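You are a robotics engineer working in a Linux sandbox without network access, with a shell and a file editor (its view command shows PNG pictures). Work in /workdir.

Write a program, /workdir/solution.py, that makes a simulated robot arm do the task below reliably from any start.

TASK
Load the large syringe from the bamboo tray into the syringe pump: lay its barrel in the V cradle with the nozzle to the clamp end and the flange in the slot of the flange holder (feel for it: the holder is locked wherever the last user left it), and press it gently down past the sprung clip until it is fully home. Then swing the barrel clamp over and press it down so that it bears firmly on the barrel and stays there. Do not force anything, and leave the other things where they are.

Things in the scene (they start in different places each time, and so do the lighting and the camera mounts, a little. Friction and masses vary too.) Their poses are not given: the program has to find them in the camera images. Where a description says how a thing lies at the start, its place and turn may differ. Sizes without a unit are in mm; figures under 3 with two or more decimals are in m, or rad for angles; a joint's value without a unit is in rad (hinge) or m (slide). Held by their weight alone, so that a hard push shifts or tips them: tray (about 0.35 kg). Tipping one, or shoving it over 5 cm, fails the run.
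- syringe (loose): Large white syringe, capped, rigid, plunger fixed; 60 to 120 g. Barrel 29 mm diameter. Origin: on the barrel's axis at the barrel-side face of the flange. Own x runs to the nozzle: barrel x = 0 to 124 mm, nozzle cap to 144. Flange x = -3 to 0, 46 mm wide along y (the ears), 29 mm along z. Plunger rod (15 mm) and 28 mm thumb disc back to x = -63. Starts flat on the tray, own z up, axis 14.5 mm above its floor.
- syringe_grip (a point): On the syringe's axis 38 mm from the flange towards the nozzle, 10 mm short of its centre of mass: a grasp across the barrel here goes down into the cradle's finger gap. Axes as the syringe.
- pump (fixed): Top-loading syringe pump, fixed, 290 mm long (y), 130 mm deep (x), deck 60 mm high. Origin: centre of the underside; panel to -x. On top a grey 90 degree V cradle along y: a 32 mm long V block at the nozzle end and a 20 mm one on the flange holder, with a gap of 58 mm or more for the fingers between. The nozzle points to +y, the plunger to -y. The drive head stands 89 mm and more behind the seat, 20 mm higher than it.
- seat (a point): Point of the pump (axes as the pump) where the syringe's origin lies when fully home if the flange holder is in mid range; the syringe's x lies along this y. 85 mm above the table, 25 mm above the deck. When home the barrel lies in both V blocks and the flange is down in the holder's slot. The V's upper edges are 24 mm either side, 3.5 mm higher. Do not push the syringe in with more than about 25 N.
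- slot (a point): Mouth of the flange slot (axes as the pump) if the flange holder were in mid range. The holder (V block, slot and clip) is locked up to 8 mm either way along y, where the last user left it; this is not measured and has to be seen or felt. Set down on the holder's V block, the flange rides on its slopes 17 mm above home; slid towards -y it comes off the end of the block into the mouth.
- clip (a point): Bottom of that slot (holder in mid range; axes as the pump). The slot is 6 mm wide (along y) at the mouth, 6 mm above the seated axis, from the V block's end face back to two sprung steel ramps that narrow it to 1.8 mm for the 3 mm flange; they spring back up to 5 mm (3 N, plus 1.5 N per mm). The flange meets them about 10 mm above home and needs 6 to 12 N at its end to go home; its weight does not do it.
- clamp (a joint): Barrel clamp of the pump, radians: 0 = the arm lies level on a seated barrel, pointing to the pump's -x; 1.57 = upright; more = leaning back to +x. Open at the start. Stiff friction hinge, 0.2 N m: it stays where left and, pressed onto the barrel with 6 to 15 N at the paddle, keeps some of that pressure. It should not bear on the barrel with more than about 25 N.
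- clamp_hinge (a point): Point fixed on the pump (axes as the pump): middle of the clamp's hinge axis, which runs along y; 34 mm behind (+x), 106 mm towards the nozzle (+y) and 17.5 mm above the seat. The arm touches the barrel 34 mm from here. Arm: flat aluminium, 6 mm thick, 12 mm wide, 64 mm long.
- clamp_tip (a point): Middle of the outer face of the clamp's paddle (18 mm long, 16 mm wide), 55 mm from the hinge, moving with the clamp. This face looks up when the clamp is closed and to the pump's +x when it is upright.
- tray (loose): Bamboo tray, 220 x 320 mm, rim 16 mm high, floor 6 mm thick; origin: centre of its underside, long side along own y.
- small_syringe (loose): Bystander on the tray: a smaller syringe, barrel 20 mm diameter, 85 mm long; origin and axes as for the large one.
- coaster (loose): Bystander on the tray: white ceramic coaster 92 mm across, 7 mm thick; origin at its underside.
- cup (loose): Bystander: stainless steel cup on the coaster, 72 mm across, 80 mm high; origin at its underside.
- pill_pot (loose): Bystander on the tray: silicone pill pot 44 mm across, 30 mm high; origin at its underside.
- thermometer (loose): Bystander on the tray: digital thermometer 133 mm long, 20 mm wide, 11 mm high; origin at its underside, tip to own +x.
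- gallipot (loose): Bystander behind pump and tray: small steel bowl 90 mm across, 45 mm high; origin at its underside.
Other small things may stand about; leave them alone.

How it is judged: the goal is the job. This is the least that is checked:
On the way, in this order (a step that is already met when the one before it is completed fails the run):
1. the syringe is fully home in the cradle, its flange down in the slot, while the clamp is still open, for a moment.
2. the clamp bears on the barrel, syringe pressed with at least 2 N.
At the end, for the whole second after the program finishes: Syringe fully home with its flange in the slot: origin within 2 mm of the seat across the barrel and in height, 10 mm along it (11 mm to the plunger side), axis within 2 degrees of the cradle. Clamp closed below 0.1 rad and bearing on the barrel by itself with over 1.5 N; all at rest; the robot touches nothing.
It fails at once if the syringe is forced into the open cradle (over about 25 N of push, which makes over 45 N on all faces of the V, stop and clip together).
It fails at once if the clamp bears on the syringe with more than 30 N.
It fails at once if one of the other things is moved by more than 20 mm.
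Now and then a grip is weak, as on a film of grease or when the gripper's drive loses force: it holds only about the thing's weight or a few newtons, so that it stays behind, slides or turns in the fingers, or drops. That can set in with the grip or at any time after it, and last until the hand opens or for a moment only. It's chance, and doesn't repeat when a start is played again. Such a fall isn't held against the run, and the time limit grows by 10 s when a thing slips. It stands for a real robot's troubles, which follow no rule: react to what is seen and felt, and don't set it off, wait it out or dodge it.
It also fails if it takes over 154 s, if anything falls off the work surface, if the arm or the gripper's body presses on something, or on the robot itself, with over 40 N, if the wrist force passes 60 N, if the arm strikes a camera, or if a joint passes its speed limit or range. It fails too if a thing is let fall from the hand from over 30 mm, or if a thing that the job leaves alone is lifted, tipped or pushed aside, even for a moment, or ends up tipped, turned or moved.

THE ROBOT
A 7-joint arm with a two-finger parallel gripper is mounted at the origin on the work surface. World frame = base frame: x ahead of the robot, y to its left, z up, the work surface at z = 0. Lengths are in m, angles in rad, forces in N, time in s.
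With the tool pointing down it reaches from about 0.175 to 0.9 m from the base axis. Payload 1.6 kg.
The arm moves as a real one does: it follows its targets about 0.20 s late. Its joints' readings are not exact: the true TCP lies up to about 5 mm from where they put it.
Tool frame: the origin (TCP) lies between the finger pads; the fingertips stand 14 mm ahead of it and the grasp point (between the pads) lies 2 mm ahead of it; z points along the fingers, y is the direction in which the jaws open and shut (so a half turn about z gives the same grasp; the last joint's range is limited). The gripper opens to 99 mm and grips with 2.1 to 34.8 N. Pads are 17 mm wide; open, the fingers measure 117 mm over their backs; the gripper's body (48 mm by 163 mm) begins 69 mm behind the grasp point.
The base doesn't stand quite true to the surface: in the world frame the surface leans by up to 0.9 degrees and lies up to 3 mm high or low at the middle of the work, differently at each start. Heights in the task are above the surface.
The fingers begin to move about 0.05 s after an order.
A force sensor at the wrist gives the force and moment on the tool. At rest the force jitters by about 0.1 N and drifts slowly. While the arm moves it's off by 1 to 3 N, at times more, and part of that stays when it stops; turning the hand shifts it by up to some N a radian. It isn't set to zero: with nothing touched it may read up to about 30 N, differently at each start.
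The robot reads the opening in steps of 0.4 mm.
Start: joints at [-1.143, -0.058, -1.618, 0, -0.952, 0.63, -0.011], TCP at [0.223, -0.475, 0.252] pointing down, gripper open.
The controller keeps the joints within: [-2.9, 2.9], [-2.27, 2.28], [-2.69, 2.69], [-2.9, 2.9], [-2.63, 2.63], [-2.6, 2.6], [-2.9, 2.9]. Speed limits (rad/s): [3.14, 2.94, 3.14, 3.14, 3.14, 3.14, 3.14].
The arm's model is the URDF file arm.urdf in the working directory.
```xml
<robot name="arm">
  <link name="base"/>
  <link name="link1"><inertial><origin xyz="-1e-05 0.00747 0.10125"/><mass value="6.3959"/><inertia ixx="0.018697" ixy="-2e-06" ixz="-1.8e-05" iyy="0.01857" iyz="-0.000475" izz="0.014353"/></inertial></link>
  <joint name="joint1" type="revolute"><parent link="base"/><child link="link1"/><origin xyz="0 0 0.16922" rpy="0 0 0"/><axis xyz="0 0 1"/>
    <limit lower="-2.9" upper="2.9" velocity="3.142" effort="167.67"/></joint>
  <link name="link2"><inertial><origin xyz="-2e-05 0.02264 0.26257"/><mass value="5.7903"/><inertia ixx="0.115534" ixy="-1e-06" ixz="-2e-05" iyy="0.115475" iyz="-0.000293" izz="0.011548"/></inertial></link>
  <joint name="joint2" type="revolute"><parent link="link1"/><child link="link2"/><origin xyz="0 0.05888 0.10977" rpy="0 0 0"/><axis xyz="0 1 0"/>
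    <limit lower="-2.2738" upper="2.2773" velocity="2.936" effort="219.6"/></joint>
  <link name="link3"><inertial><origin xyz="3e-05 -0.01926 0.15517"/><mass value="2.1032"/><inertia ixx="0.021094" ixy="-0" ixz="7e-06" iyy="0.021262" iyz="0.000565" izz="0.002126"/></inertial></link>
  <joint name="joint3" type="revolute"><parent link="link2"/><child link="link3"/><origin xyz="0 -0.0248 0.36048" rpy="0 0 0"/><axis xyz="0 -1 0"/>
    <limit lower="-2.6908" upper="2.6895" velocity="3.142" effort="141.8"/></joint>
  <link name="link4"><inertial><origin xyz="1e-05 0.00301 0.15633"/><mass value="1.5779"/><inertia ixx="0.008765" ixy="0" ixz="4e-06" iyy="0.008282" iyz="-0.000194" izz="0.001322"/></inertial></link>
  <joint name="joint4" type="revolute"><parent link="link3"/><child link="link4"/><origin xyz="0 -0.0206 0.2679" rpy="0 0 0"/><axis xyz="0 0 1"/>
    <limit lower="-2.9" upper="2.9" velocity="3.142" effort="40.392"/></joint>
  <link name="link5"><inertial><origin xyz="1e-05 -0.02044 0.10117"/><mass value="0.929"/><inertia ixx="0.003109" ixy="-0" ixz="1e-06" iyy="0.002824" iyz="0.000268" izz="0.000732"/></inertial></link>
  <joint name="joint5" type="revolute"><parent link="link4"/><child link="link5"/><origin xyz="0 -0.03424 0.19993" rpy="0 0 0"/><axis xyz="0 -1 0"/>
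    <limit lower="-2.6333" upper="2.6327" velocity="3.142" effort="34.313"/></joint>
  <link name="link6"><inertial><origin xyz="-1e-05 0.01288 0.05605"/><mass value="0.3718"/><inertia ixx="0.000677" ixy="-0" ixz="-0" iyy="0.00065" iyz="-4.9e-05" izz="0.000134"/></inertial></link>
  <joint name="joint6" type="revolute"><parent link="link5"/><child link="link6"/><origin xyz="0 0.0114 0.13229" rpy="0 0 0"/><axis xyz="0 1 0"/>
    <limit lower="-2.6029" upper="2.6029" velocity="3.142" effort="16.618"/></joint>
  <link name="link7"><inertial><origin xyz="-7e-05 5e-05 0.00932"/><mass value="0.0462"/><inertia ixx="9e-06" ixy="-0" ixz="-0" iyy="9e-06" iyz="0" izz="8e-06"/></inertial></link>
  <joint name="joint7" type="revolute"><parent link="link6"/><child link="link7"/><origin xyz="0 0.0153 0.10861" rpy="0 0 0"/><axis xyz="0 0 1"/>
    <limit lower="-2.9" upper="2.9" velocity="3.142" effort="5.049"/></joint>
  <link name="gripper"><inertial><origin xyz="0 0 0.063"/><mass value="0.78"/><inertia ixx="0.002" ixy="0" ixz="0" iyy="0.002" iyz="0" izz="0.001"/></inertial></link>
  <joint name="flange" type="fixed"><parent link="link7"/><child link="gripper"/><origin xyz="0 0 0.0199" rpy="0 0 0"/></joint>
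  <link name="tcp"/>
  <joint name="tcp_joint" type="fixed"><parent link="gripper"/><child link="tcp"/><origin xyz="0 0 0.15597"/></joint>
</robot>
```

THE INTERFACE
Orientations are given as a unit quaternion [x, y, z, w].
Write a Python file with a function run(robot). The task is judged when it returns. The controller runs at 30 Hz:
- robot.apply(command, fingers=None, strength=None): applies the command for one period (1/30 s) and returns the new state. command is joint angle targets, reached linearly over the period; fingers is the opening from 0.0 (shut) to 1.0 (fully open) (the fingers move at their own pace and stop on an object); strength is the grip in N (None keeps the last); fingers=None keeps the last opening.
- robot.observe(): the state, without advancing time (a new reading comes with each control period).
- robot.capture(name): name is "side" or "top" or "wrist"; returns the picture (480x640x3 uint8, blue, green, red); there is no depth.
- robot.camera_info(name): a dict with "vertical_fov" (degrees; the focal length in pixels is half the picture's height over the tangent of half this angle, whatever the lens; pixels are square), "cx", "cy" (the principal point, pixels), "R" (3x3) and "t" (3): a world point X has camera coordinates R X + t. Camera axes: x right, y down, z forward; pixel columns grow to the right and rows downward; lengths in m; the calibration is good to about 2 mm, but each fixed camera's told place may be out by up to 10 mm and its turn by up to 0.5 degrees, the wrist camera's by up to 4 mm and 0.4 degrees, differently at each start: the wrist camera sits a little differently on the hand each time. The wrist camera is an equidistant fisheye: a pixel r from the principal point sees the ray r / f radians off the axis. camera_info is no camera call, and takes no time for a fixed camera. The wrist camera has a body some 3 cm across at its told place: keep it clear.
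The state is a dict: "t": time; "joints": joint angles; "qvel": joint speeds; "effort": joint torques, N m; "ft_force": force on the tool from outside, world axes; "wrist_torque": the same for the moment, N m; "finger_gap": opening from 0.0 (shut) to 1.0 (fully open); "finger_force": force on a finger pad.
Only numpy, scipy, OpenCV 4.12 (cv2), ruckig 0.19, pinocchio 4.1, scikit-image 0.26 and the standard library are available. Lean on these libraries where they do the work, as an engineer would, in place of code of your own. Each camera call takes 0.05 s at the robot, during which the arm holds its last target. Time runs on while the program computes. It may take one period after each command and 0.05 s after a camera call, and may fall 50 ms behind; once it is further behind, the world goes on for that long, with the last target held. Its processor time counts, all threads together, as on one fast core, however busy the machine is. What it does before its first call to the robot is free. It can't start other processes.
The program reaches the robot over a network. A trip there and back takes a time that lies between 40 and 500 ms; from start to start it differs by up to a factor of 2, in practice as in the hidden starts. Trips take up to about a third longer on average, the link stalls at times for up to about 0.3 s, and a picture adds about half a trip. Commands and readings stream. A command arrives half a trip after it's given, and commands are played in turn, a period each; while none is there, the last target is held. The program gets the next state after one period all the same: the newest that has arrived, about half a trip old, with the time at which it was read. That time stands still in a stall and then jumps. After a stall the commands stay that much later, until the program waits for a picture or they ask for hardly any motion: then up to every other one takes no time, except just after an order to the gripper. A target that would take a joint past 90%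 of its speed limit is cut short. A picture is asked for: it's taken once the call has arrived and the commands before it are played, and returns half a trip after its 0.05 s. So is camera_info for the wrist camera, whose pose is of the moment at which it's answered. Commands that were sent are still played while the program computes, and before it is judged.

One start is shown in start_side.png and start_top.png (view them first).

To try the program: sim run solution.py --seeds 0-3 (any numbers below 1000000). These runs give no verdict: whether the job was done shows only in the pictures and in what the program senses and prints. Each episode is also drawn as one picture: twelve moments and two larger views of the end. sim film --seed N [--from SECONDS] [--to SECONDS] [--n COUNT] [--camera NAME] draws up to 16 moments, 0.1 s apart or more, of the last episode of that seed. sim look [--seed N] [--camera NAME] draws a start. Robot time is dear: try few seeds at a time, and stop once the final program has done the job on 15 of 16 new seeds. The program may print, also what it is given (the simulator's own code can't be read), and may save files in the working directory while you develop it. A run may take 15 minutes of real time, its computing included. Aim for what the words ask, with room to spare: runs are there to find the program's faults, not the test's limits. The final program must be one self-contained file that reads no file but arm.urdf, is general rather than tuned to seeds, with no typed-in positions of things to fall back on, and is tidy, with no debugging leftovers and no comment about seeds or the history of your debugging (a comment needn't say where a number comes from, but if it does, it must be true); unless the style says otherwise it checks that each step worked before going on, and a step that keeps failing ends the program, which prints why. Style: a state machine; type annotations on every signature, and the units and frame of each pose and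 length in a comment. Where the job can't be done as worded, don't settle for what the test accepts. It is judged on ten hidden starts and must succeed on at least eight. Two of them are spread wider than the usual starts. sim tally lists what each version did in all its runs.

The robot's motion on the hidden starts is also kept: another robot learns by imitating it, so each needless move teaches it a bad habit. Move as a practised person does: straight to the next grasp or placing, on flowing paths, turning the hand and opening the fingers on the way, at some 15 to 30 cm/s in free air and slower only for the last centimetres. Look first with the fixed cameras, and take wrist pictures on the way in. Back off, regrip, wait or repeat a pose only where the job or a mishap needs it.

View /workdir/start_side.png

View /workdir/start_top.png

```bash
cd /workdir; ls -la; sim --help; sim run --help; sim look --help; sim film --help; nproc; python -V
```

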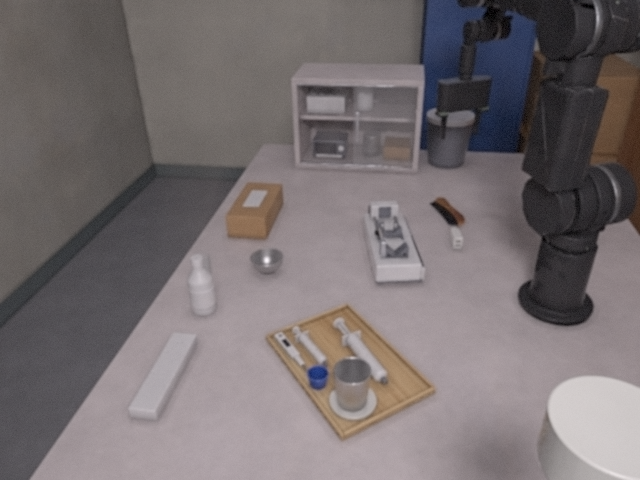

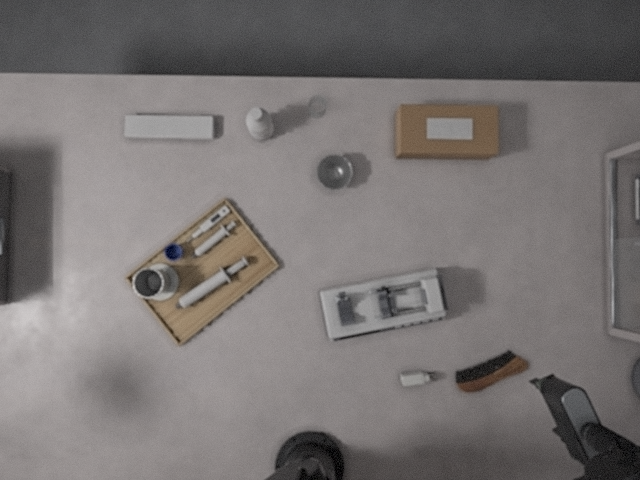

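```text
total 808
drwxr-xr-x  3 agent agent   4096 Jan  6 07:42 .
drwxr-xr-x 23 root  root    4096 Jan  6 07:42 ..
-rw-r--r--  1 agent agent   3472 Jan  1  1970 arm.urdf
drwxr-xr-x  2 agent agent   4096 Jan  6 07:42 pics
-rw-r--r--  1 agent agent 388948 Jan  1  1970 start_side.png
-rw-r--r--  1 agent agent 417828 Jan  1  1970 start_top.png
usage: sim [-h] {run,look,film,tally} ...

positional arguments:
  {run,look,film,tally}

options:
  -h, --help            show this help message and exit
usage: sim run [-h] [--seeds SEEDS] [--film] program

positional arguments:
  program

options:
  -h, --help     show this help message and exit
  --seeds SEEDS
  --film
usage: sim look [-h] [--seed SEED] [--camera CAMERA]

options:
  -h, --help       show this help message and exit
  --seed SEED
  --camera CAMERA
usage: sim film [-h] [--seed SEED] [--from START] [--to STOP] [--n N]
                [--camera CAMERA]

options:
  -h, --help       show this help message and exit
  --seed SEED
  --from START
  --to STOP
  --n N
  --camera CAMERA
4
Python 3.13.15
```

```bash
cd /workdir; for s in 0 1 2; do sim look --seed $s; done; sim look --seed 0 --camera wrist;  sim look --seed 0 --camera top; ls -la pics; sim tally; python -c "import matplotlib" 
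```

```text
picture: /workdir/pics/look_1.png
picture: /workdir/pics/look_2.png
picture: /workdir/pics/look_3.png
picture: /workdir/pics/look_4.png
picture: /workdir/pics/look_5.png
total 1936
drwxr-xr-x 2 agent agent   4096 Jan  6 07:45 .
drwxr-xr-x 3 agent agent   4096 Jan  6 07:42 ..
-rw-r--r-- 1 agent agent 385214 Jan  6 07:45 look_1.png
-rw-r--r-- 1 agent agent 404771 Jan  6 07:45 look_2.png
-rw-r--r-- 1 agent agent 376471 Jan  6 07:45 look_3.png
-rw-r--r-- 1 agent agent 395419 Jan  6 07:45 look_4.png
-rw-r--r-- 1 agent agent 404142 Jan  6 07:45 look_5.png
no runs yet
Traceback (most recent call last):
  File "<string>", line 1, in <module>
    import matplotlib
ModuleNotFoundError: No module named 'matplotlib'
```

View /workdir/pics/look_1.png

View /workdir/pics/look_4.png

View /workdir/pics/look_5.png

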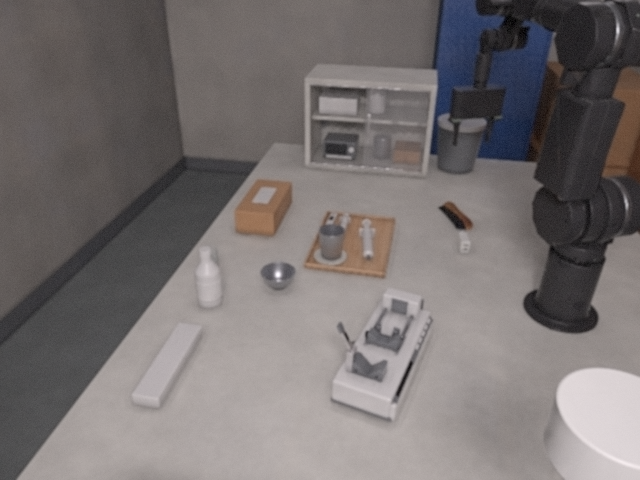

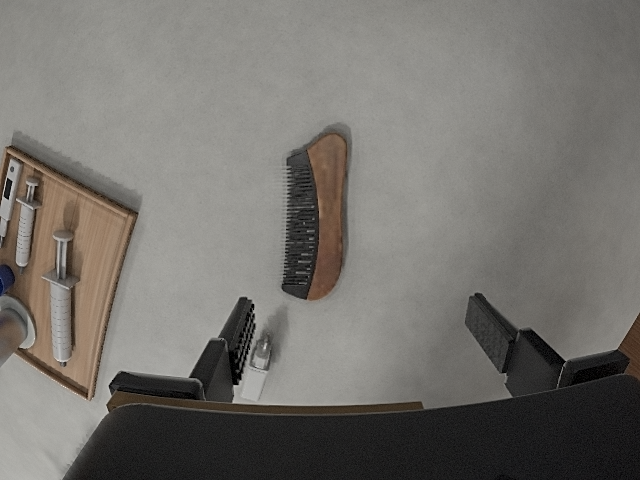

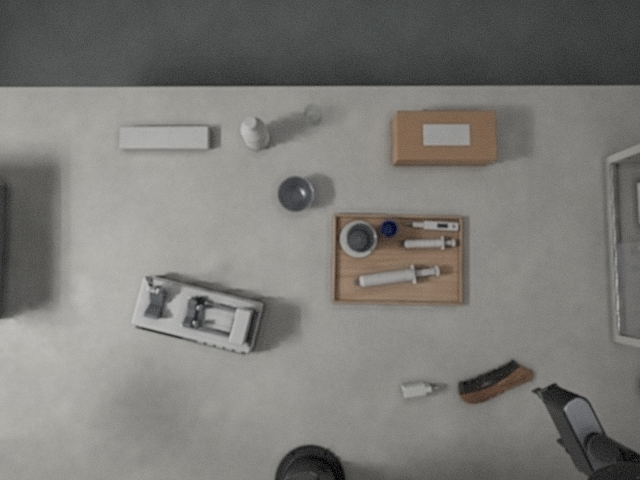

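```bash
cd /workdir; mkdir -p dev data; for s in $(seq 1 12); do sim look --seed $s --camera top; done >/dev/null; python - <<'E'
import cv2,numpy as np
ims=[cv2.imread(f'pics/look_{i}.png')[100:440,60:560] for i in range(6,18)]
cv2.imwrite('dev/m.png',np.vstack([np.hstack(ims[i*3:i*3+3]) for i in range(4)]))
E
cat > dev/probe0.py <<'E'
import numpy as np, pickle, time, os
def run(robot):
    d={}
    s=robot.observe(); print(s)
    for n in ['top','side','wrist']:
        d[n]=robot.capture(n); d[n+'_info']=robot.camera_info(n); print(n,d[n+'_info'],robot.observe()['t'])
    d['s']=s
    print(os.getcwd())
    pickle.dump(d,open('data/p0_%d.pkl'%int(abs(s['ft_force'][0])*1e4),'wb'))
E
time sim run dev/probe0.py --seeds 0; ls data
```

View /workdir/dev/m.png

```text
seed 0: ran (3.53 s)
  peaks (forces smoothed over 0.04 s; joint_speed as a share of its limit): {'wrist_N': 0.02, 'joint_speed': 0.0}
  printed:
    {'t': 0.0, 'joints': array([-1.14330025e+00, -5.75923972e-02, -1.61848528e+00,  6.46681744e-05,
           -9.51955579e-01,  6.29805910e-01, -1.12956188e-02]), 'qvel': array([-0.00321397, -0.00145286, -0.00346652, -0.00029334,  0.00215105,
            0.00533939,  0.00082422]), 'effort': array([-1.13376335e-01, -2.02941921e+01,  2.11162998e+01, -5.67890322e-01,
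            1.51016779e+00, -1.35865973e-02,  1.57914077e-02]), 'ft_force': array([ 2.86569645,  5.54411516, -9.28870479]), 'wrist_torque': array([ 0.20080751, -0.18828646, -0.05244895]), 'finger_force': 0.0, 'finger_gap': 0.9991525423728813}
    top {'vertical_fov': 51.23434434558544, 'cx': 316.86711434109367, 'cy': 237.89625295298623, 'R': array([[-0.01019836, -0.99992698, -0.00648298],
           [-0.99764622,  0.01061431, -0.06774485],
           [ 0.06780871,  0.00577683, -0.99768162]]), 't': array([-0.01216305,  0.59387795,  1.21847367])} 0.4333
    side {'vertical_fov': 48.81786762532375, 'cx': 322.9194259780727, 'cy': 240.95669428248988, 'R': array([[-0.98360674, -0.17935795,  0.01866838],
           [-0.10832595,  0.50493311, -0.85633407],
           [ 0.14416404, -0.84431824, -0.51608473]]), 't': array([0.57123617, 0.16458023, 1.28208475])} 1.05
    wrist {'vertical_fov': 65.70646984690485, 'cx': 316.35136376871804, 'cy': 238.23451105821158, 'R': array([[-9.05132527e-01, -4.25129384e-01, -3.38354798e-04],
           [-4.07257368e-01,  8.66852768e-01,  2.87589488e-01],
           [-1.21969438e-01,  2.60444398e-01, -9.57753711e-01]]), 't': array([0.02023879, 0.46665056, 0.54424115])} 2.0417
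    /workdir
1 run
p0_28656.pkl

real	0m5.288s
user	0m0.028s
sys	0m0.012s
```

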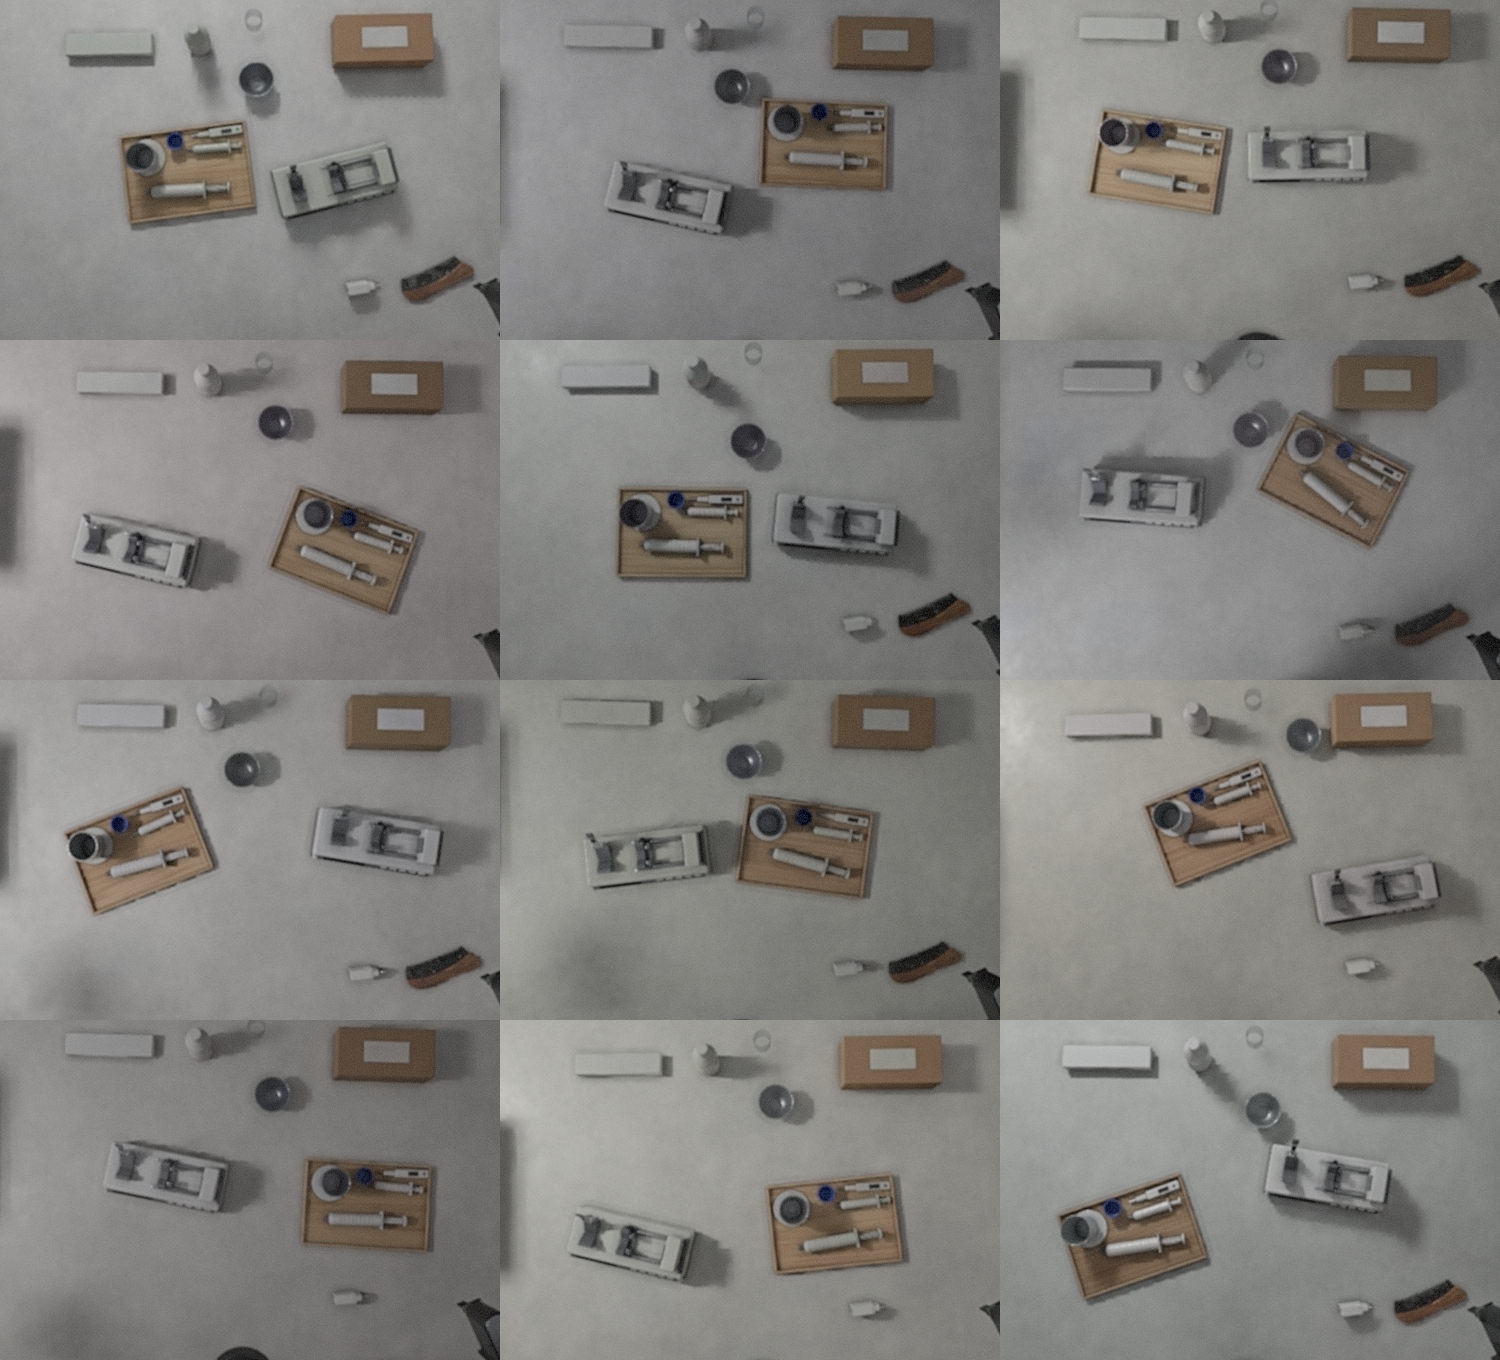

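```bash
cd /workdir; cat > dev/c.py <<'E'
import numpy as np, pinocchio as pin, pickle, cv2
np.set_printoptions(precision=4,suppress=True,linewidth=150)
M=pin.buildModelFromUrdf('arm.urdf');D=M.createData();F=M.getFrameId('tcp')
def fk(q):
    pin.framesForwardKinematics(M,D,np.array(q));return D.oMf[F].homogeneous.copy()
def camT(i):
    T=np.eye(4);T[:3,:3]=i['R'].T;T[:3,3]=-i['R'].T@i['t'];return T
def unproj(i,uv,z):
    f=240/np.tan(np.radians(i['vertical_fov']/2));d=i['R'].T@np.array([(uv[0]-i['cx'])/f,(uv[1]-i['cy'])/f,1]);c=-i['R'].T@i['t'];return c+d*(z-c[2])/d[2]
E
python - <<'E'
import sys;sys.path.insert(0,'dev')
from c import *
d=pickle.load(open('data/p0_28656.pkl','rb'))
T=fk(d['s']['joints']);print(T);print(np.linalg.inv(T)@camT(d['wrist_info']));print(camT(d['top_info']),camT(d['side_info']))
for uv,z in [((138,300),.06),((258,328),.06),((413,274),.02),((360,281),.02),((155,302),.085),((194,313),.085)]:print(unproj(d['top_info'],uv,z))
cv2.imwrite('dev/m.png',np.vstack([cv2.resize(d['top'][200:380,110:480],None,fx=3,fy=3,interpolation=cv2.INTER_CUBIC),cv2.resize(d['side'][200:430,200:570],None,fx=3,fy=3,interpolation=cv2.INTER_CUBIC)]))
E
```

View /workdir/dev/m.png

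```text
[[-0.4248  0.9053 -0.0004  0.2229]
 [ 0.9053  0.4248  0.001  -0.4749]
 [ 0.0011  0.0001 -1.      0.252 ]
 [ 0.      0.      0.      1.    ]]
[[-0.0003  0.9581  0.2866 -0.0787]
 [-1.     -0.0004  0.0002  0.0203]
 [ 0.0003 -0.2866  0.9581 -0.1351]
 [ 0.      0.      0.      1.    ]]
[[-0.0102 -0.9976  0.0678  0.5097]
 [-0.9999  0.0106  0.0058 -0.0255]
 [-0.0065 -0.0677 -0.9977  1.2558]
 [ 0.      0.      0.      1.    ]] [[-0.9836 -0.1083  0.1442  0.3949]
 [-0.1794  0.5049 -0.8443  1.1018]
 [ 0.0187 -0.8563 -0.5161  0.7919]
 [ 0.      0.      0.      1.    ]]
[0.4474 0.4086 0.06  ]
[0.3787 0.123  0.06  ]
[ 0.5022 -0.2539  0.02  ]
[ 0.4864 -0.1233  0.02  ]
[0.4437 0.3598 0.085 ]
[0.4174 0.2687 0.085 ]
```

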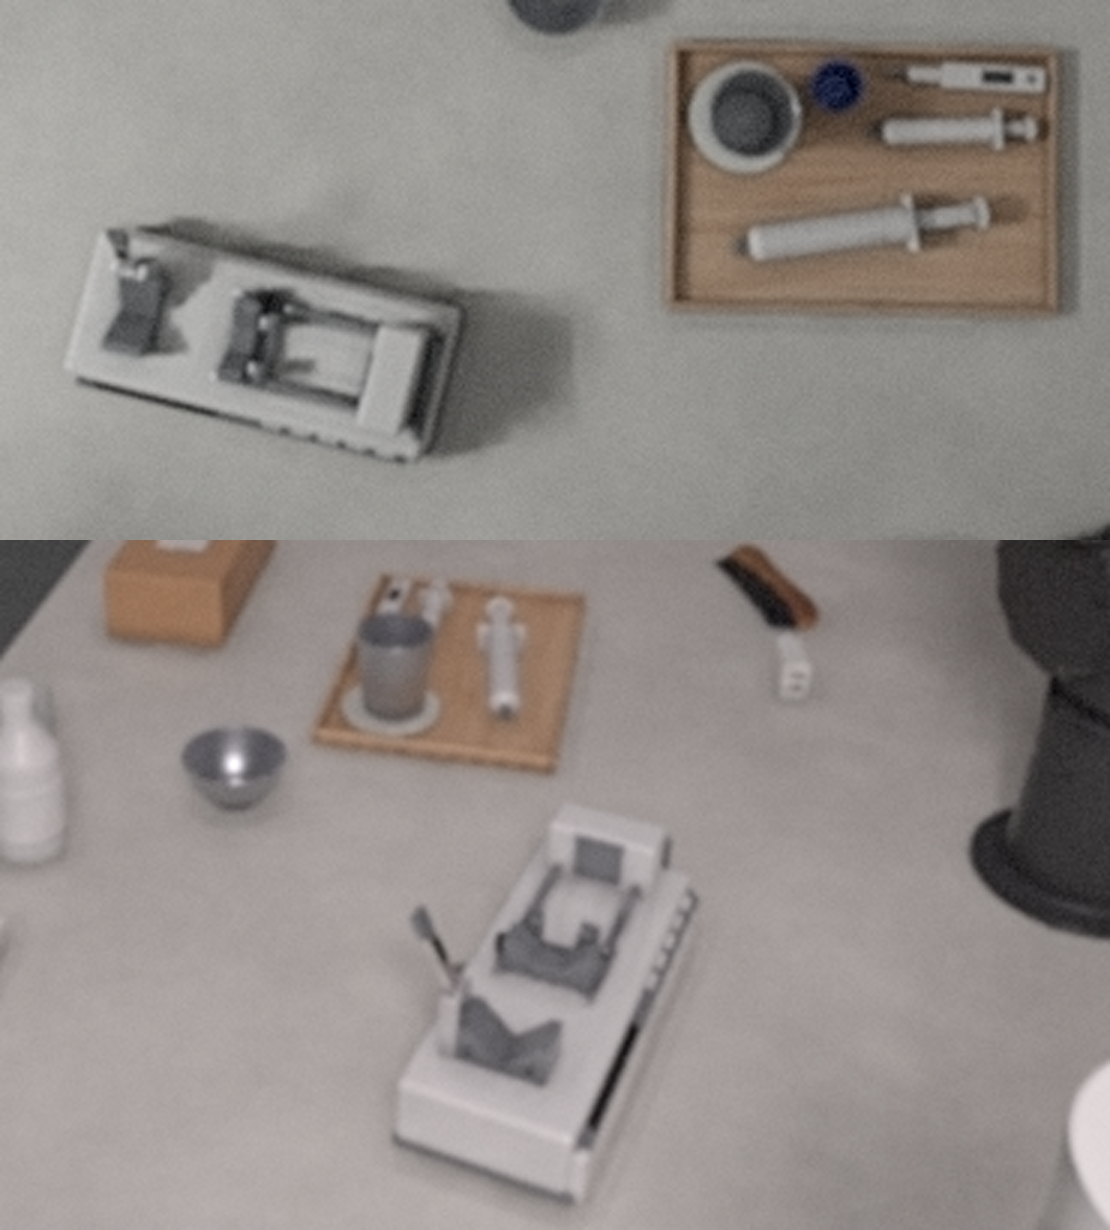

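```bash
cd /workdir; cat > dev/probe1.py <<'E'
import numpy as np, pickle, pinocchio as pin
from scipy.spatial.transform import Rotation as Rot
M=pin.buildModelFromUrdf('arm.urdf');D=M.createData();F=M.getFrameId('tcp')
Q0=np.array([-1.143, -0.058, -1.618, 0, -0.952, 0.63, -0.011])
def ik(T,q):
    q=q.copy()
    for _ in range(100):
        pin.framesForwardKinematics(M,D,q);C=D.oMf[F]
        e=np.r_[T[:3,3]-C.translation,pin.log3(T[:3,:3]@C.rotation.T)]
        if np.abs(e).max()<1e-6:break
        J=pin.computeFrameJacobian(M,D,q,F,pin.LOCAL_WORLD_ALIGNED)
        dq=J.T@np.linalg.solve(J@J.T+1e-4*np.eye(6),e);q+=dq*min(1,.2/np.abs(dq).max())
    return q
def pose(p,yaw,tilt=0):
    T=np.eye(4);T[:3,:3]=Rot.from_euler('z',yaw).as_matrix()@np.diag([1,-1,-1.])@Rot.from_euler('y',tilt).as_matrix();T[:3,3]=p;return T
def run(robot):
    out=[];s=robot.observe();q=s['joints'].copy();log=[]
    def go(T,fing=None):
        nonlocal q,s
        q1=ik(T,q);n=int(max(20,np.abs(q1-q).max()*50))
        for i in range(1,n+1):
            u=i/n;c=q+(q1-q)*(10*u**3-15*u**4+6*u**5);s=robot.apply(c,fing);log.append((c,s))
        q=q1
        for i in range(15):s=robot.apply(q);log.append((q,s))
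        im=robot.capture('wrist');info=robot.camera_info('wrist');s=robot.observe()
        out.append(dict(im=im,info=info,s=s,q=q));print(q.round(2),s['t'],s['ft_force'].round(2))
    go(pose([.495,-.215,.2],1.70))
    go(pose([.495,-.215,.11],1.70),.6)
    go(pose([.495,-.215,.25],1.70))
    ya=np.arctan2(.96,.277);ey=np.array([.277,.96,0]);ex=np.array([.96,-.277,0]);S=np.array([.413,.255,0]);ez=np.array([0,0,1.])
    go(pose(S-.05*ey+.24*ez,ya))
    go(pose(S+.038*ey+.21*ez,ya))
    go(pose(S+.038*ey+.13*ez,ya))
    go(pose(S+.038*ey+.22*ez,ya),1.)
    go(pose(S+.16*ey+.21*ez,ya))
    go(pose(S+.08*ey-.06*ex+.21*ez,ya-1.57))
    go(pose(S+.0*ey-.06*ex+.16*ez,ya-1.57,.3))
    go(pose(S+.1*ey-.09*ex+.14*ez,ya-1.57,.5))
    go(pose(S+.1*ey-.06*ex+.24*ez,ya-1.57))
    go(pose(S+.06*ey+.22*ez,ya-2.8))
    pickle.dump((out,log),open('data/p1.pkl','wb'))
E
sim run dev/probe1.py --seeds 0; python - <<'E'
import pickle,cv2,numpy as np
o,l=pickle.load(open('data/p1.pkl','rb'))
ims=[x['im'] for x in o]
cv2.imwrite('dev/m.png',np.vstack([np.hstack([ims[i] for i in r]) for r in [(0,1,3),(4,5,7)]]))
cv2.imwrite('dev/m2.png',np.vstack([np.hstack([ims[i] for i in r]) for r in [(8,9,10),(11,12,6)]]))
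E
```

View /workdir/dev/m.png

View /workdir/dev/m2.png

```text
seed 0: ran (35.69 s)
  peaks (forces smoothed over 0.04 s; joint_speed as a share of its limit): {'wrist_N': 1.3, 'joint_speed': 0.36}
  printed:
    [-0.42  0.01 -1.66 -0.   -0.9   0.57  1.02] 3.0167 [ 4.79  4.6  -9.25]
    [-0.42  0.08 -1.76 -0.   -0.83  0.47  1.02] 5.2 [ 4.77  4.82 -9.56]
    [-0.42 -0.02 -1.59 -0.   -0.94  0.64  1.02] 7.375 [ 5.33  4.97 -9.43]
    [ 0.47 -0.25 -1.8   0.   -1.02  0.57  2.32] 11.0333 [ 7.21  2.82 -9.15]
    [ 0.59 -0.07 -1.71  0.   -0.93  0.57  2.44] 13.2167 [ 7.25  2.92 -9.18]
    [ 0.59 -0.   -1.81 -0.   -0.87  0.47  2.44] 15.3833 [ 7.11  2.78 -9.33]
    [ 0.59 -0.07 -1.69 -0.   -0.94  0.58  2.44] 17.5667 [ 7.19  3.09 -9.77]
    [ 0.72  0.18 -1.46 -0.   -0.84  0.65  2.57] 19.7417 [ 7.08  2.8  -9.25]
    [ 0.73 -0.07 -1.71  0.   -0.93  0.57  4.16] 23.8833 [ 8.41  1.15 -9.35]
    [ 0.88 -0.34 -2.07 -0.29 -0.94  0.35  4.36] 26.05 [ 7.84  2.08 -7.81]
    [ 1.17 -0.1  -1.98 -0.53 -0.84  0.4   4.76] 28.4083 [ 6.39  3.73 -7.8 ]
    [ 0.75 -0.04 -1.62 -0.   -0.94  0.62  4.18] 30.9 [ 8.26  1.38 -9.03]
    [ 0.62 -0.03 -1.65  0.   -0.92  0.6   5.27] 34.2 [ 8.63  0.46 -9.26]
seed 0 drawn, picture: /workdir/pics/film_2_0.png
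1 run
```

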